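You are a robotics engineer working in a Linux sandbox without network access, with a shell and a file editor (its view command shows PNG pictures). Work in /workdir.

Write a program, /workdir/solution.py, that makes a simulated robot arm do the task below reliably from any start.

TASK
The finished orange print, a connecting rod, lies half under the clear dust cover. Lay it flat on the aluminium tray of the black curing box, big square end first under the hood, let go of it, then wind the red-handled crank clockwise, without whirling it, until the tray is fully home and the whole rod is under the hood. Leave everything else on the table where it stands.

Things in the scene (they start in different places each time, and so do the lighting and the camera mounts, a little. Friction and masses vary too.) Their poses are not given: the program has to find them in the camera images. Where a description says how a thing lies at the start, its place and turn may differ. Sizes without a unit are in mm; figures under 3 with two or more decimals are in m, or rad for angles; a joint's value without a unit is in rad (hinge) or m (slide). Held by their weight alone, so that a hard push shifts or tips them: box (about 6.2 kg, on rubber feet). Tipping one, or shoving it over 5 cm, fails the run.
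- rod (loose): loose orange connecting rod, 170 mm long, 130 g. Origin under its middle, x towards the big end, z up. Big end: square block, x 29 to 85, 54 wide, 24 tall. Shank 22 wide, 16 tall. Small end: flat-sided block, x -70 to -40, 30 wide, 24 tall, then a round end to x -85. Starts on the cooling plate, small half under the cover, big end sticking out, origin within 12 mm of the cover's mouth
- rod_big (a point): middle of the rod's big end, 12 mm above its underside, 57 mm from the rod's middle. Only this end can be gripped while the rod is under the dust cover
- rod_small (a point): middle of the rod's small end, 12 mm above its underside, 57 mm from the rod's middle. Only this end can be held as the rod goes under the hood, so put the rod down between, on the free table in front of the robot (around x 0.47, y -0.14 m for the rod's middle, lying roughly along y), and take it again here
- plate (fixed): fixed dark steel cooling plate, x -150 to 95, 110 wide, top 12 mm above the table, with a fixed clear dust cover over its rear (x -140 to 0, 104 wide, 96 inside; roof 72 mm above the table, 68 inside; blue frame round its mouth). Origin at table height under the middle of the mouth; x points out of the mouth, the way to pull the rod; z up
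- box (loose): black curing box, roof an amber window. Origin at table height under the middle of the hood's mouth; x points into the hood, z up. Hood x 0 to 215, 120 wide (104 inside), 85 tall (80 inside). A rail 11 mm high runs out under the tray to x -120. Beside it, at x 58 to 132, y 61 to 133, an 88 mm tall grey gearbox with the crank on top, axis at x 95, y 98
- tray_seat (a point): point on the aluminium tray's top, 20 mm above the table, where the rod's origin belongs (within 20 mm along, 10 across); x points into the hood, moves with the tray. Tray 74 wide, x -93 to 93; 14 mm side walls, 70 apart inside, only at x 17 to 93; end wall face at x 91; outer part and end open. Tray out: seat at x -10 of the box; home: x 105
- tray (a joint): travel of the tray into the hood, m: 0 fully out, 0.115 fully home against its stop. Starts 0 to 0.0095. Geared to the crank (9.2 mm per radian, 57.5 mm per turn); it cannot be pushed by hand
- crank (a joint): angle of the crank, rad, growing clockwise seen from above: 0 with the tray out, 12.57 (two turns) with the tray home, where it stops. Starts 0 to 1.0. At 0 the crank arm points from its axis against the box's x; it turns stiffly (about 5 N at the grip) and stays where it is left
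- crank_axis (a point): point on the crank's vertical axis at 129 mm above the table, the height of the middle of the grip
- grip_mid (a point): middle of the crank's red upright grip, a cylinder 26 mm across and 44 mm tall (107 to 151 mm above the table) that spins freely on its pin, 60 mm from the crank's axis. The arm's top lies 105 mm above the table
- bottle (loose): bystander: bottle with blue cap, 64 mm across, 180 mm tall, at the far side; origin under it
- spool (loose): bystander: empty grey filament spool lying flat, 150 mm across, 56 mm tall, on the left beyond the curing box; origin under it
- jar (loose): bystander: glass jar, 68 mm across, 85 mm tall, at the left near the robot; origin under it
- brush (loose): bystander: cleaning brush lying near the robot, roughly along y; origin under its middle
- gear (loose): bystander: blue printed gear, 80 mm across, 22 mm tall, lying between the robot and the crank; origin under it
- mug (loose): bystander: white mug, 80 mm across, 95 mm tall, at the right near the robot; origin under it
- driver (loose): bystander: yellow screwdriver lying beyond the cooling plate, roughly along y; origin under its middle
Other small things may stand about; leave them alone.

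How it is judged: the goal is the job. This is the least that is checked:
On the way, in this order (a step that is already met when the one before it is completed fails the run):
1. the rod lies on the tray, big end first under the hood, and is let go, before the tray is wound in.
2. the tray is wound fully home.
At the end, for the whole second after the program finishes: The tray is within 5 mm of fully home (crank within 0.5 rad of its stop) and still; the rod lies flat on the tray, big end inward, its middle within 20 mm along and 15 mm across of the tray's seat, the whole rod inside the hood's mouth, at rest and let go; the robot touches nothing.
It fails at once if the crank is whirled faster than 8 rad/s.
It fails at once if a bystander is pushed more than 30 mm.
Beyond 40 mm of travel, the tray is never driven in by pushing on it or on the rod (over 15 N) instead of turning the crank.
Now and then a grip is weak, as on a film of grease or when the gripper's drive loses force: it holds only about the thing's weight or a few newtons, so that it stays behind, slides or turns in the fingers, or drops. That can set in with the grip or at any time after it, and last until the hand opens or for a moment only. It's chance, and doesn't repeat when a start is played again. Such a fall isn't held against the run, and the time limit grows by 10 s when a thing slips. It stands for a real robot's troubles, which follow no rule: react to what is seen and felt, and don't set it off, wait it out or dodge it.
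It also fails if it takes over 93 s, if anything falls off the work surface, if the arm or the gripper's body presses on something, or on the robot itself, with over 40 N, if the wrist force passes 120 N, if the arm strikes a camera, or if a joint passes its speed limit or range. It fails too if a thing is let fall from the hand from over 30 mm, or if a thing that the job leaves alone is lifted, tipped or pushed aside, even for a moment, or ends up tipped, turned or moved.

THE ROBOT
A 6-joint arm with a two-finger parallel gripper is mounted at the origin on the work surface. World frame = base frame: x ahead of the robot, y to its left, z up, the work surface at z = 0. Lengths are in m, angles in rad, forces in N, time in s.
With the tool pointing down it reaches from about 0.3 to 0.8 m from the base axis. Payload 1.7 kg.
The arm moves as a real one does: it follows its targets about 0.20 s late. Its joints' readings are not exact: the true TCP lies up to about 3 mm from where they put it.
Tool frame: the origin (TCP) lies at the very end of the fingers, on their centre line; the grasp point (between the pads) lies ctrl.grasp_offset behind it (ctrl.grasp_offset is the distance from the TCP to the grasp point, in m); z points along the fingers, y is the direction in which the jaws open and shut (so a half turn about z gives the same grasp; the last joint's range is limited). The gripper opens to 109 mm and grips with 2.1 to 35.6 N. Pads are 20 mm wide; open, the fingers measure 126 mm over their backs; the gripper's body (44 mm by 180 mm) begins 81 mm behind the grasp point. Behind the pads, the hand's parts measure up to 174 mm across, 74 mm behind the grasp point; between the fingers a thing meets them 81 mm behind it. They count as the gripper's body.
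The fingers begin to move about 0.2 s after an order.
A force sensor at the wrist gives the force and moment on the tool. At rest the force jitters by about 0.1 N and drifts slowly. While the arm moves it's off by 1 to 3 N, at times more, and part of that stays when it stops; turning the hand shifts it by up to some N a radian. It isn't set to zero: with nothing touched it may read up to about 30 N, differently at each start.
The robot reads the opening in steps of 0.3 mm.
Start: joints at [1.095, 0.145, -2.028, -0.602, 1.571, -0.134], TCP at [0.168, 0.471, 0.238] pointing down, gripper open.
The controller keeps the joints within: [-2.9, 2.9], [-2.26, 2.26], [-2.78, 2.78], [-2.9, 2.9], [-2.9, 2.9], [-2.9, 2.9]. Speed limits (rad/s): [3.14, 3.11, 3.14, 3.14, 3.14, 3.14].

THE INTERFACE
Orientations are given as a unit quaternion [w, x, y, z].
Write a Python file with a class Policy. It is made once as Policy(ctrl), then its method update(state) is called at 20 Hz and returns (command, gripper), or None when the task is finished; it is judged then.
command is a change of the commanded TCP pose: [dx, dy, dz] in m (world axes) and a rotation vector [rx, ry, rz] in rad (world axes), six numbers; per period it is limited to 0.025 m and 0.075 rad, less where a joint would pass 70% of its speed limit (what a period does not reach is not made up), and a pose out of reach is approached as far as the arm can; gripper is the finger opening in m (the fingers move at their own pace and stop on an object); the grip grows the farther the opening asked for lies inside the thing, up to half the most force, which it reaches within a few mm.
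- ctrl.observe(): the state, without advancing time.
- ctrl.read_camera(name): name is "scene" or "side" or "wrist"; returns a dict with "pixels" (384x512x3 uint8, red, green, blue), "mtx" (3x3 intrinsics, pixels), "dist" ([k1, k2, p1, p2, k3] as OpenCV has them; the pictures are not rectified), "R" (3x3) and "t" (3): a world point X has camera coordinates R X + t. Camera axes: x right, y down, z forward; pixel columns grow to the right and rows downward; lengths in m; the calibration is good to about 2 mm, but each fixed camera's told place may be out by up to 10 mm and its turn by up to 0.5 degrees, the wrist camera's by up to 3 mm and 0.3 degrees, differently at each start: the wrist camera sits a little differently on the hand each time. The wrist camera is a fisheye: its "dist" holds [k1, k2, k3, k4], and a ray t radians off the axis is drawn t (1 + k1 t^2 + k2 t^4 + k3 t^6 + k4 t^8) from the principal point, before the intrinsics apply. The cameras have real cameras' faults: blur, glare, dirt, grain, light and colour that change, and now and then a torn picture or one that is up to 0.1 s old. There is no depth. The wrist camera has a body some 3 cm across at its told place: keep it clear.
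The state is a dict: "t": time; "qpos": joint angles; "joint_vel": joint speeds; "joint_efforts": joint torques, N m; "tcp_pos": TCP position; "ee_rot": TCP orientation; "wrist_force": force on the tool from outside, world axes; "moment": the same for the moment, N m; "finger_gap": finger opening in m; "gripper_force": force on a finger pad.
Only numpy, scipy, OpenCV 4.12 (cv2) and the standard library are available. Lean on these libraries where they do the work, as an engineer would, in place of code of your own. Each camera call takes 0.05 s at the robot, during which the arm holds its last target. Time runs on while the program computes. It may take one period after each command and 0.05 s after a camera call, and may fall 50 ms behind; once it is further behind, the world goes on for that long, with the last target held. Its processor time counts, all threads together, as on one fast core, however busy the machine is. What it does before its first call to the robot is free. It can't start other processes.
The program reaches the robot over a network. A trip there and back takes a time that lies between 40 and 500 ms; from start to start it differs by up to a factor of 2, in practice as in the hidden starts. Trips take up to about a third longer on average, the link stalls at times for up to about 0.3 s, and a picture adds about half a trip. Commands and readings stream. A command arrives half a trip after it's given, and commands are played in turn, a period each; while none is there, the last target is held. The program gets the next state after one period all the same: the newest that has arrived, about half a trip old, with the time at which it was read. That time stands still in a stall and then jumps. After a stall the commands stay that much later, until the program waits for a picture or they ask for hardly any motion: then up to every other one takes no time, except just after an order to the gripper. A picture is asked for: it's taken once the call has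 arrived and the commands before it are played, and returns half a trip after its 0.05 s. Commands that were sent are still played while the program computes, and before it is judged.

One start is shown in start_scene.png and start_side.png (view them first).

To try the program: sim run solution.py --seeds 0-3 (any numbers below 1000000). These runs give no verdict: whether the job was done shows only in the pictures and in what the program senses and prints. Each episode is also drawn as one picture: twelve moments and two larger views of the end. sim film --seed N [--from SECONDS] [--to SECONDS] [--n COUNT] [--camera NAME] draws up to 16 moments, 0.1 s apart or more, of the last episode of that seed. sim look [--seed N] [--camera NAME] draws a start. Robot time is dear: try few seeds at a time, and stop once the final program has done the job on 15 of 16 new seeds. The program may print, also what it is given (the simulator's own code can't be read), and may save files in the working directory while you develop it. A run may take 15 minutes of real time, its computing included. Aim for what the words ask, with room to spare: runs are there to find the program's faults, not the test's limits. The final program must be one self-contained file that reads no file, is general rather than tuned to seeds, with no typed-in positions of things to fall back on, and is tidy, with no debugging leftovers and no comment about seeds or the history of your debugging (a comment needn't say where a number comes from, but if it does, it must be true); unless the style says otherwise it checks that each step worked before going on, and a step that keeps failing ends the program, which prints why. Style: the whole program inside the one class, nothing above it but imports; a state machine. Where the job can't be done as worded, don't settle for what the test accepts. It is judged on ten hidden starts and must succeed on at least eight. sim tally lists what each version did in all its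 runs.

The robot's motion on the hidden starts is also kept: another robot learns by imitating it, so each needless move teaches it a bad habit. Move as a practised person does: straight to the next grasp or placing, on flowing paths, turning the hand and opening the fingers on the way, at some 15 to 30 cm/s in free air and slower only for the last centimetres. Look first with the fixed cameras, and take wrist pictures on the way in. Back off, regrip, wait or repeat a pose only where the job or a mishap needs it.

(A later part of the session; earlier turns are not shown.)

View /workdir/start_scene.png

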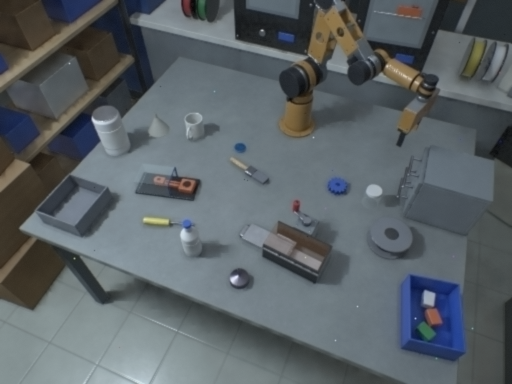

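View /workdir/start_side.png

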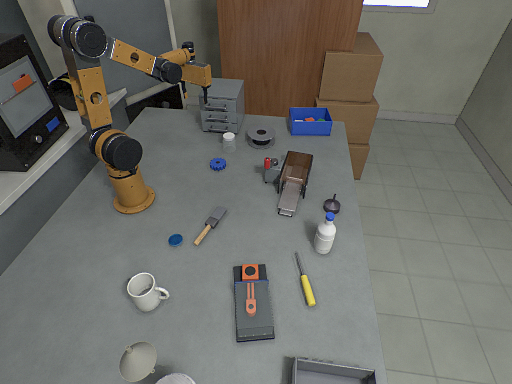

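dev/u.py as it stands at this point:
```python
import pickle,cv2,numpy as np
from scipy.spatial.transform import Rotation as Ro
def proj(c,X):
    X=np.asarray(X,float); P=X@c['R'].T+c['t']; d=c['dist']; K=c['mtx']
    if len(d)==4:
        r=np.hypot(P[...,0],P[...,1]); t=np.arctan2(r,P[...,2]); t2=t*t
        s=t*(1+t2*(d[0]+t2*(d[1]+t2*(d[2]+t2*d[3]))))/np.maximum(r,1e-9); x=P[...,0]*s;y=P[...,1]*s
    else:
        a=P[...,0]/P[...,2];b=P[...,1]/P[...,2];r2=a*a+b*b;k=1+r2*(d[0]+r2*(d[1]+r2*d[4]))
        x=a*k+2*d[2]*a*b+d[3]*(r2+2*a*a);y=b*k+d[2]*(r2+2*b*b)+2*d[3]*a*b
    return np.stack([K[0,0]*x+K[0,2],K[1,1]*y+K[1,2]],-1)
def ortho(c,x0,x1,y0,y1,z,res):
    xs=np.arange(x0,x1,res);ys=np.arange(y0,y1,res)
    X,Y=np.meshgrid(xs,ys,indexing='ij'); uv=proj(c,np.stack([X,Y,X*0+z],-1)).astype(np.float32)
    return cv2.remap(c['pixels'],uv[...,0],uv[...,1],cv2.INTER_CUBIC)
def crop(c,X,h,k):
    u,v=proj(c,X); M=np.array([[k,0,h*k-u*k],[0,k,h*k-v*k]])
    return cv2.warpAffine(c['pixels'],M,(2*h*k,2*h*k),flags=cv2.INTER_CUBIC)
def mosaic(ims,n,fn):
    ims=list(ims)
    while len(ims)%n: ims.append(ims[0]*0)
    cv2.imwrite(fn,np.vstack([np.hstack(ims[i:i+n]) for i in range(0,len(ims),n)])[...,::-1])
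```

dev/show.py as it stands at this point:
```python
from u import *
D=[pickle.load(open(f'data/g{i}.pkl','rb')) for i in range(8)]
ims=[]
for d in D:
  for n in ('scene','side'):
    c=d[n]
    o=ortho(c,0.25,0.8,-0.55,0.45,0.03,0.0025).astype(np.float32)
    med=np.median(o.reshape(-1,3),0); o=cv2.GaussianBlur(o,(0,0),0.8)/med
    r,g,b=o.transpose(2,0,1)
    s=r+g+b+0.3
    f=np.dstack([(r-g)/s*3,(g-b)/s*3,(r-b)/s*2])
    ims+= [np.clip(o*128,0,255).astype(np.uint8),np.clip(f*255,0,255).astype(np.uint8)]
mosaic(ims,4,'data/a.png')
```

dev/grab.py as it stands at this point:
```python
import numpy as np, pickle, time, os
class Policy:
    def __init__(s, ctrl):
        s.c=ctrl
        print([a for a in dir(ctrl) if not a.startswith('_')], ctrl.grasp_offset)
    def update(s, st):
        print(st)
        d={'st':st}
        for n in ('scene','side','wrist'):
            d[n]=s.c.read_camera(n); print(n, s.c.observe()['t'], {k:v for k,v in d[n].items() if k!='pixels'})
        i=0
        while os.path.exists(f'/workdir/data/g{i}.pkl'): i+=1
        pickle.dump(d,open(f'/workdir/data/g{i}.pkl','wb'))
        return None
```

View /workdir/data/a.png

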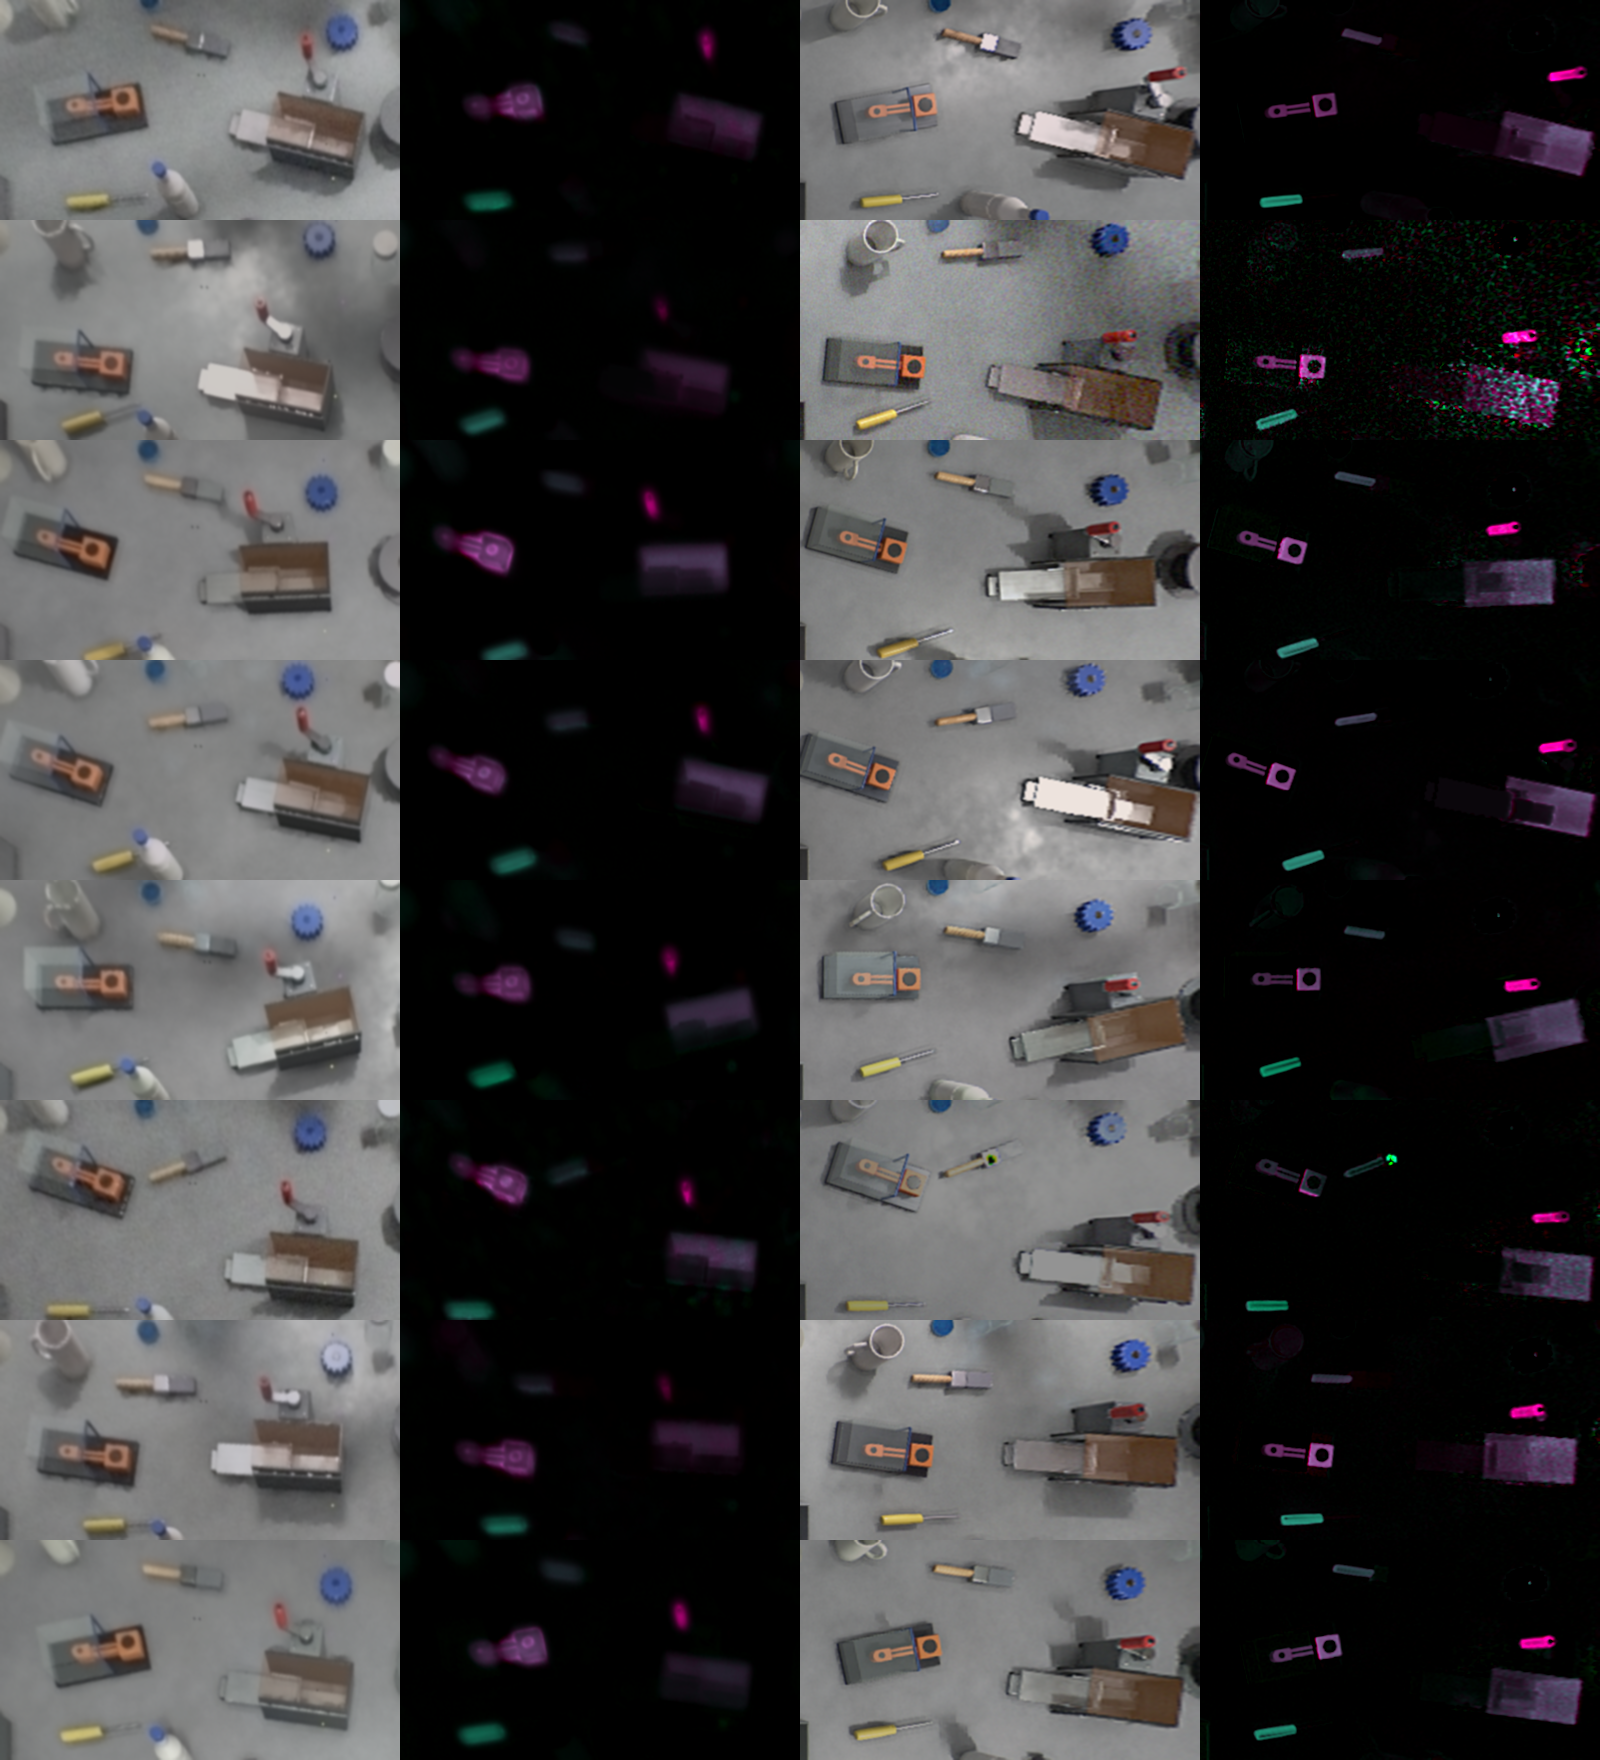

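```bash
cd /workdir; cat > dev/coarse.py <<'E'
from u import *
import time
X0,X1,Y0,Y1=0.25,0.85,-0.62,0.5
def warm(c):
    im=cv2.GaussianBlur(c['pixels'],(0,0),0.8).astype(np.float32)
    med=np.median(ortho(c,0.3,0.8,-0.5,0.4,0,0.02).reshape(-1,3),0)
    r,g,b=(im/med.astype(np.float32)).transpose(2,0,1); s=r+g+b+0.3
    return np.clip(np.minimum(2*(r-g),r-b)/s,0,None), np.clip((r-g-np.abs(g-b))/s,0,None)
def match(maps,polys,res,half,yaws):
    best=(-1,)
    n=int(half/res)
    for a in yaws:
        T=np.zeros((2*n+1,2*n+1),np.uint8); Rm=np.array([[np.cos(a),-np.sin(a)],[np.sin(a),np.cos(a)]])
        for p in polys: cv2.fillPoly(T,[np.round(((p@Rm.T)[:,::-1]/res+n)*16).astype(np.int32)],255,cv2.LINE_AA,4)
        T=T.astype(np.float32)/255
        S=cv2.matchTemplate(cv2.copyMakeBorder(maps,n,n,n,n,cv2.BORDER_CONSTANT),T,cv2.TM_CCOEFF_NORMED)
        _,m,_,l=cv2.minMaxLoc(S)
        if m>best[0]: best=(m,X0+l[1]*res,Y0+l[0]*res,a)
    return best
def rect(a,b,w): return np.array([[a,-w],[b,-w],[b,w],[a,w]])/1000
def coarse(cs):
    W=[warm(c) for c in cs]
    def om(k,z,res,cap): return sum(np.minimum(ortho(dict(c,pixels=w[k]),X0,X1,Y0,Y1,z,res),cap) for c,w in zip(cs,W))+0
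    yaws=np.radians(np.arange(50,131,4))
    rod=match(om(0,0.03,0.004,0.3)+0.002*np.random.rand(150,280).astype(np.float32),[rect(29,85,27),rect(-40,29,11),rect(-85,-40,15)],0.004,0.1,yaws)
    box=match(om(0,0.085,0.005,0.08)+0.002*np.random.rand(120,224).astype(np.float32),[rect(-107,107,54)],0.005,0.14,yaws)
    g=cv2.GaussianBlur(om(1,0.129,0.002,1),(0,0),4); l=cv2.minMaxLoc(g)[3]
    return rod,(box[0],box[1]-0.1075*np.cos(box[3]),box[2]-0.1075*np.sin(box[3]),box[3]),(X0+l[1]*.002,Y0+l[0]*.002)
if __name__=='__main__':
  for i in range(8):
    d=pickle.load(open(f'data/g{i}.pkl','rb'));t=time.time()
    r,b,g=coarse([d['scene'],d['side']])
    a=b[3];v=np.array(g)-b[1:3];v=np.array([v@[np.cos(a),np.sin(a)],v@[-np.sin(a),np.cos(a)]])-[.095,.098]
    print(np.round(r,3),np.round(b,3),np.round(g,3),np.round([np.hypot(*v),np.arctan2(v[1],-v[0])],3),round(time.time()-t,3))
E
python3 dev/coarse.py
```

```text
Traceback (most recent call last):
  File "/workdir/dev/coarse.py", line 32, in <module>
    r,b,g=coarse([d['scene'],d['side']])
          ~~~~~~^^^^^^^^^^^^^^^^^^^^^^^^
  File "/workdir/dev/coarse.py", line 26, in coarse
    box=match(om(0,0.085,0.005,0.08)+0.002*np.random.rand(120,224).astype(np.float32),[rect(-107,107,54)],0.005,0.14,yaws)
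              ~~~~~~~~~~~~~~~~~~~~~~^~~~~~~~~~~~~~~~~~~~~~~~~~~~~~~~~~~~~~~~~~~~~~~~~
ValueError: operands could not be broadcast together with shapes (120,225) (120,224)
```

```bash
cd /workdir; sed -i 's/+0.002\*np.random.rand([0-9,]*).astype(np.float32)//g' dev/coarse.py; python3 dev/coarse.py
```

```text
[1.    0.81  0.38  1.361] [1.    0.788 0.284 1.012] [0.458 0.226] [0.353 0.443] 0.125
[ 0.893  0.61  -0.324  1.431] [0.918 0.663 0.055 1.361] [0.554 0.116] [0.061 0.348] 0.104
[ 0.848  0.51  -0.372  1.292] [0.94  0.612 0.053 1.641] [0.488 0.096] [0.049 0.493] 0.151
[ 0.866  0.522 -0.4    1.222] [0.917 0.593 0.15  1.361] [0.482 0.214] [0.06  0.403] 0.159
[ 0.812  0.502 -0.336  1.571] [0.916 0.647 0.12  1.78 ] [0.526 0.138] [0.055 0.315] 0.15
[ 0.824  0.442 -0.324  1.222] [0.929 0.673 0.133 1.501] [0.552 0.178] [0.064 0.41 ] 0.115
[ 0.868  0.582 -0.304  1.431] [0.927 0.588 0.098 1.501] [0.496 0.132] [ 0.067 -0.064] 0.114
[ 0.886  0.526 -0.284  1.71 ] [0.915 0.628 0.108 1.501] [0.518 0.166] [0.047 0.331] 0.117
```

```bash
cd /workdir; python3 - <<'E'
s=open('dev/coarse.py').read()
s=s.replace("T=T.astype(np.float32)/255\n","T=T.astype(np.float32)/255; ring=cv2.dilate(T,np.ones((7,7)))-T; T=T/T.sum()-ring/ring.sum()\n").replace('TM_CCOEFF_NORMED','TM_CCORR')
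open('dev/coarse.py','w').write(s)
u=open('dev/u.py').read()
body=s.split("if __name__")[0].replace("from u import *",u)
open('dev/fly.py','w').write(body+'''
import os
class Policy:
    def __init__(s,c):
        s.c=c; s.g=s.run(); s.log=[]; s.pics=[]; s.grip=0.109
    def update(s,st):
        s.st=st
        try: d=next(s.g)
        except StopIteration:
            i=0
            while os.path.exists(f'/workdir/data/f{i}.pkl'): i+=1
            pickle.dump(dict(log=s.log,pics=s.pics,est=s.est),open(f'/workdir/data/f{i}.pkl','wb')); return None
        s.log.append(dict(st,cmd=s.p.copy(),grip=s.grip))
        return np.array([d[0],d[1],d[2],0,0,d[3]]),s.grip
    def move(s,g,v=0.25):
        d=np.array(g)-s.p; n=int(max(np.linalg.norm(d[:3])/v*1.4,abs(d[3])*1.3,0.4)/0.05)
        w=np.sin(np.pi*(np.arange(n)+.5)/n);w/=w.sum()
        for k in w: s.p=s.p+d*k; yield d*k
    def wait(s,t):
        for _ in range(int(t/.05)): yield np.zeros(4)
    def pic(s,tag,n='wrist'):
        a=s.c.observe(); c=s.c.read_camera(n); c.update(tag=tag,name=n,before=a,after=s.c.observe(),cmd=s.p.copy()); s.pics.append(c); return c
    def run(s):
        R=Ro.from_quat(s.st['ee_rot'],scalar_first=True).as_matrix()
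        s.p=np.r_[s.st['tcp_pos'],np.arctan2(R[1,0],R[0,0])]
        r,b,g=s.est=coarse([s.pic('start','scene'),s.pic('start','side')]); print(r,b,g)
        at=lambda o,x,z:[o[1]+x*np.cos(o[3]),o[2]+x*np.sin(o[3]),z,o[3]]
        s.grip=0.09
        yield from s.move(at(r,0.057,0.2)); yield from s.move(at(r,0.057,0.09)); s.pic('hover_moving')
        yield from s.wait(.5); s.pic('hover')
        yield from s.move(at(r,0.057,0.017),.1); yield from s.wait(.3); s.pic('down')
        s.grip=0.03; yield from s.wait(1.2); s.pic('gripped')
        yield from s.move(at(r,0.057,0.027),.1); yield from s.wait(.5); s.pic('lifted')
        yield from s.move(at(r,0.057+0.2,0.027),.2);yield from s.wait(.5); s.pic('out'); s.pic('out','side')
        yield from s.move(at(r,0.057+0.2,0.005),.1); yield from s.wait(.3)
        s.grip=0.08; yield from s.wait(.8)
        yield from s.move(at(r,0.057+0.2,0.06)); yield from s.move(at(r,-0.055+0.2,0.06)); yield from s.wait(.4); s.pic('hover2')
        yield from s.move(at(r,-0.055+0.2,0.004),.1); yield from s.wait(.3)
        s.grip=0.01; yield from s.wait(1.2); s.pic('gripped2')
        yield from s.move(at(r,-0.055+0.2,0.045),.1); yield from s.wait(.6); s.pic('lifted2');s.pic('lifted2','side');s.pic('lifted2','scene')
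        yield from s.move(at(b,-0.165,0.045),.2); yield from s.wait(.5); s.pic('pre')
        yield from s.move(at(b,-0.062,0.045),.1); yield from s.wait(.5); s.pic('in')
        yield from s.move(at(b,-0.062,0.024),.05); yield from s.wait(.5)
        s.grip=0.06; yield from s.wait(.8); s.pic('let')
        yield from s.move(at(b,-0.062,0.1)); yield from s.wait(.4); s.pic('up')
        yield from s.move(at(b,-0.062,0.18)); yield from s.move([g[0],g[1],0.18,b[3]]); yield from s.wait(.4); s.pic('crank');s.pic('crank','side');s.pic('crank','scene')
''')
E
python3 dev/coarse.py; time sim run dev/fly.py --seeds 0-2
```

```text
[ 0.17   0.518 -0.292  1.71 ] [0.111 0.575 0.137 1.292] [0.458 0.226] [0.057 0.76 ] 0.113
[ 0.219  0.61  -0.324  1.431] [0.102 0.663 0.06  1.361] [0.554 0.116] [0.066 0.308] 0.131
[ 0.205  0.51  -0.376  1.292] [0.12  0.605 0.053 1.571] [0.488 0.096] [0.055 0.353] 0.137
[ 0.207  0.522 -0.4    1.222] [0.11  0.593 0.15  1.361] [0.482 0.214] [0.06  0.403] 0.136
[ 0.143  0.498 -0.336  1.571] [0.121 0.647 0.12  1.78 ] [0.526 0.138] [0.055 0.315] 0.135
[ 0.125  0.446 -0.324  1.082] [0.111 0.665 0.134 1.431] [0.552 0.178] [0.07  0.293] 0.128
[ 0.195  0.582 -0.304  1.431] [0.112 0.588 0.098 1.501] [0.496 0.132] [ 0.067 -0.064] 0.134
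[ 0.2    0.526 -0.284  1.71 ] [0.113 0.62  0.109 1.431] [0.518 0.166] [0.053 0.208] 0.137
seed 0: ran (28.89 s, 0.07 s of it while the program computed)
  peaks (forces smoothed over 0.04 s; joint_speed as a share of its limit): {'wrist_N': 26.64, 'joint_speed': 0.34}
  printed:
    (0.16972285509109497, 0.518, -0.292, np.float64(1.710422666954443)) (0.11073682457208633, np.float64(0.5753689842496725), np.float64(0.1366643676866307), np.float64(1.2915436464758039)) (0.458, 0.22599999999999998)
seed 1: ran (29.35 s, 0.14 s of it while the program computed)
  peaks (forces smoothed over 0.04 s; joint_speed as a share of its limit): {'wrist_N': 5.77, 'joint_speed': 0.29}
  printed:
    (0.14313620328903198, 0.498, -0.33599999999999997, np.float64(1.5707963267948966)) (0.12112858146429062, np.float64(0.6473505067629092), np.float64(0.11984913292111586), np.float64(1.7802358370342162)) (0.526, 0.138)
seed 2: ran (30.49 s, 0.07 s of it while the program computed)
  peaks (forces smoothed over 0.04 s; joint_speed as a share of its limit): {'wrist_N': 2.19, 'joint_speed': 0.25}
  printed:
    (0.20722061395645142, 0.522, -0.4, np.float64(1.2217304763960306)) (0.10985828936100006, np.float64(0.5926494932370908), np.float64(0.1498491329211159), np.float64(1.361356816555577)) (0.482, 0.21399999999999997)
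seed 0 drawn, picture: /workdir/pics/film_11_0.png
seed 1 drawn, picture: /workdir/pics/film_11_1.png
seed 2 drawn, picture: /workdir/pics/film_11_2.png
3 run

real	0m41.096s
user	0m0.029s
sys	0m0.016s
```

```bash
cd /workdir; cat > dev/show.py <<'E'
from u import *
for i in range(3):
    d=pickle.load(open(f'data/f{i}.pkl','rb'))
    ims=[]
    for c in d['pics']:
        if c['name']=='wrist':
            im=cv2.resize(c['pixels'][20:270,131:381],None,fx=2,fy=2,interpolation=cv2.INTER_CUBIC); cv2.putText(im,c['tag'],(5,20),0,.7,(255,255,0),2); ims.append(im)
    mosaic(ims[1:5]+ims[5:],4,f'data/w{i}.png')
E
python3 dev/show.py
```

View /workdir/data/w0.png

View /workdir/data/w1.png

View /workdir/pics/film_11_0.png

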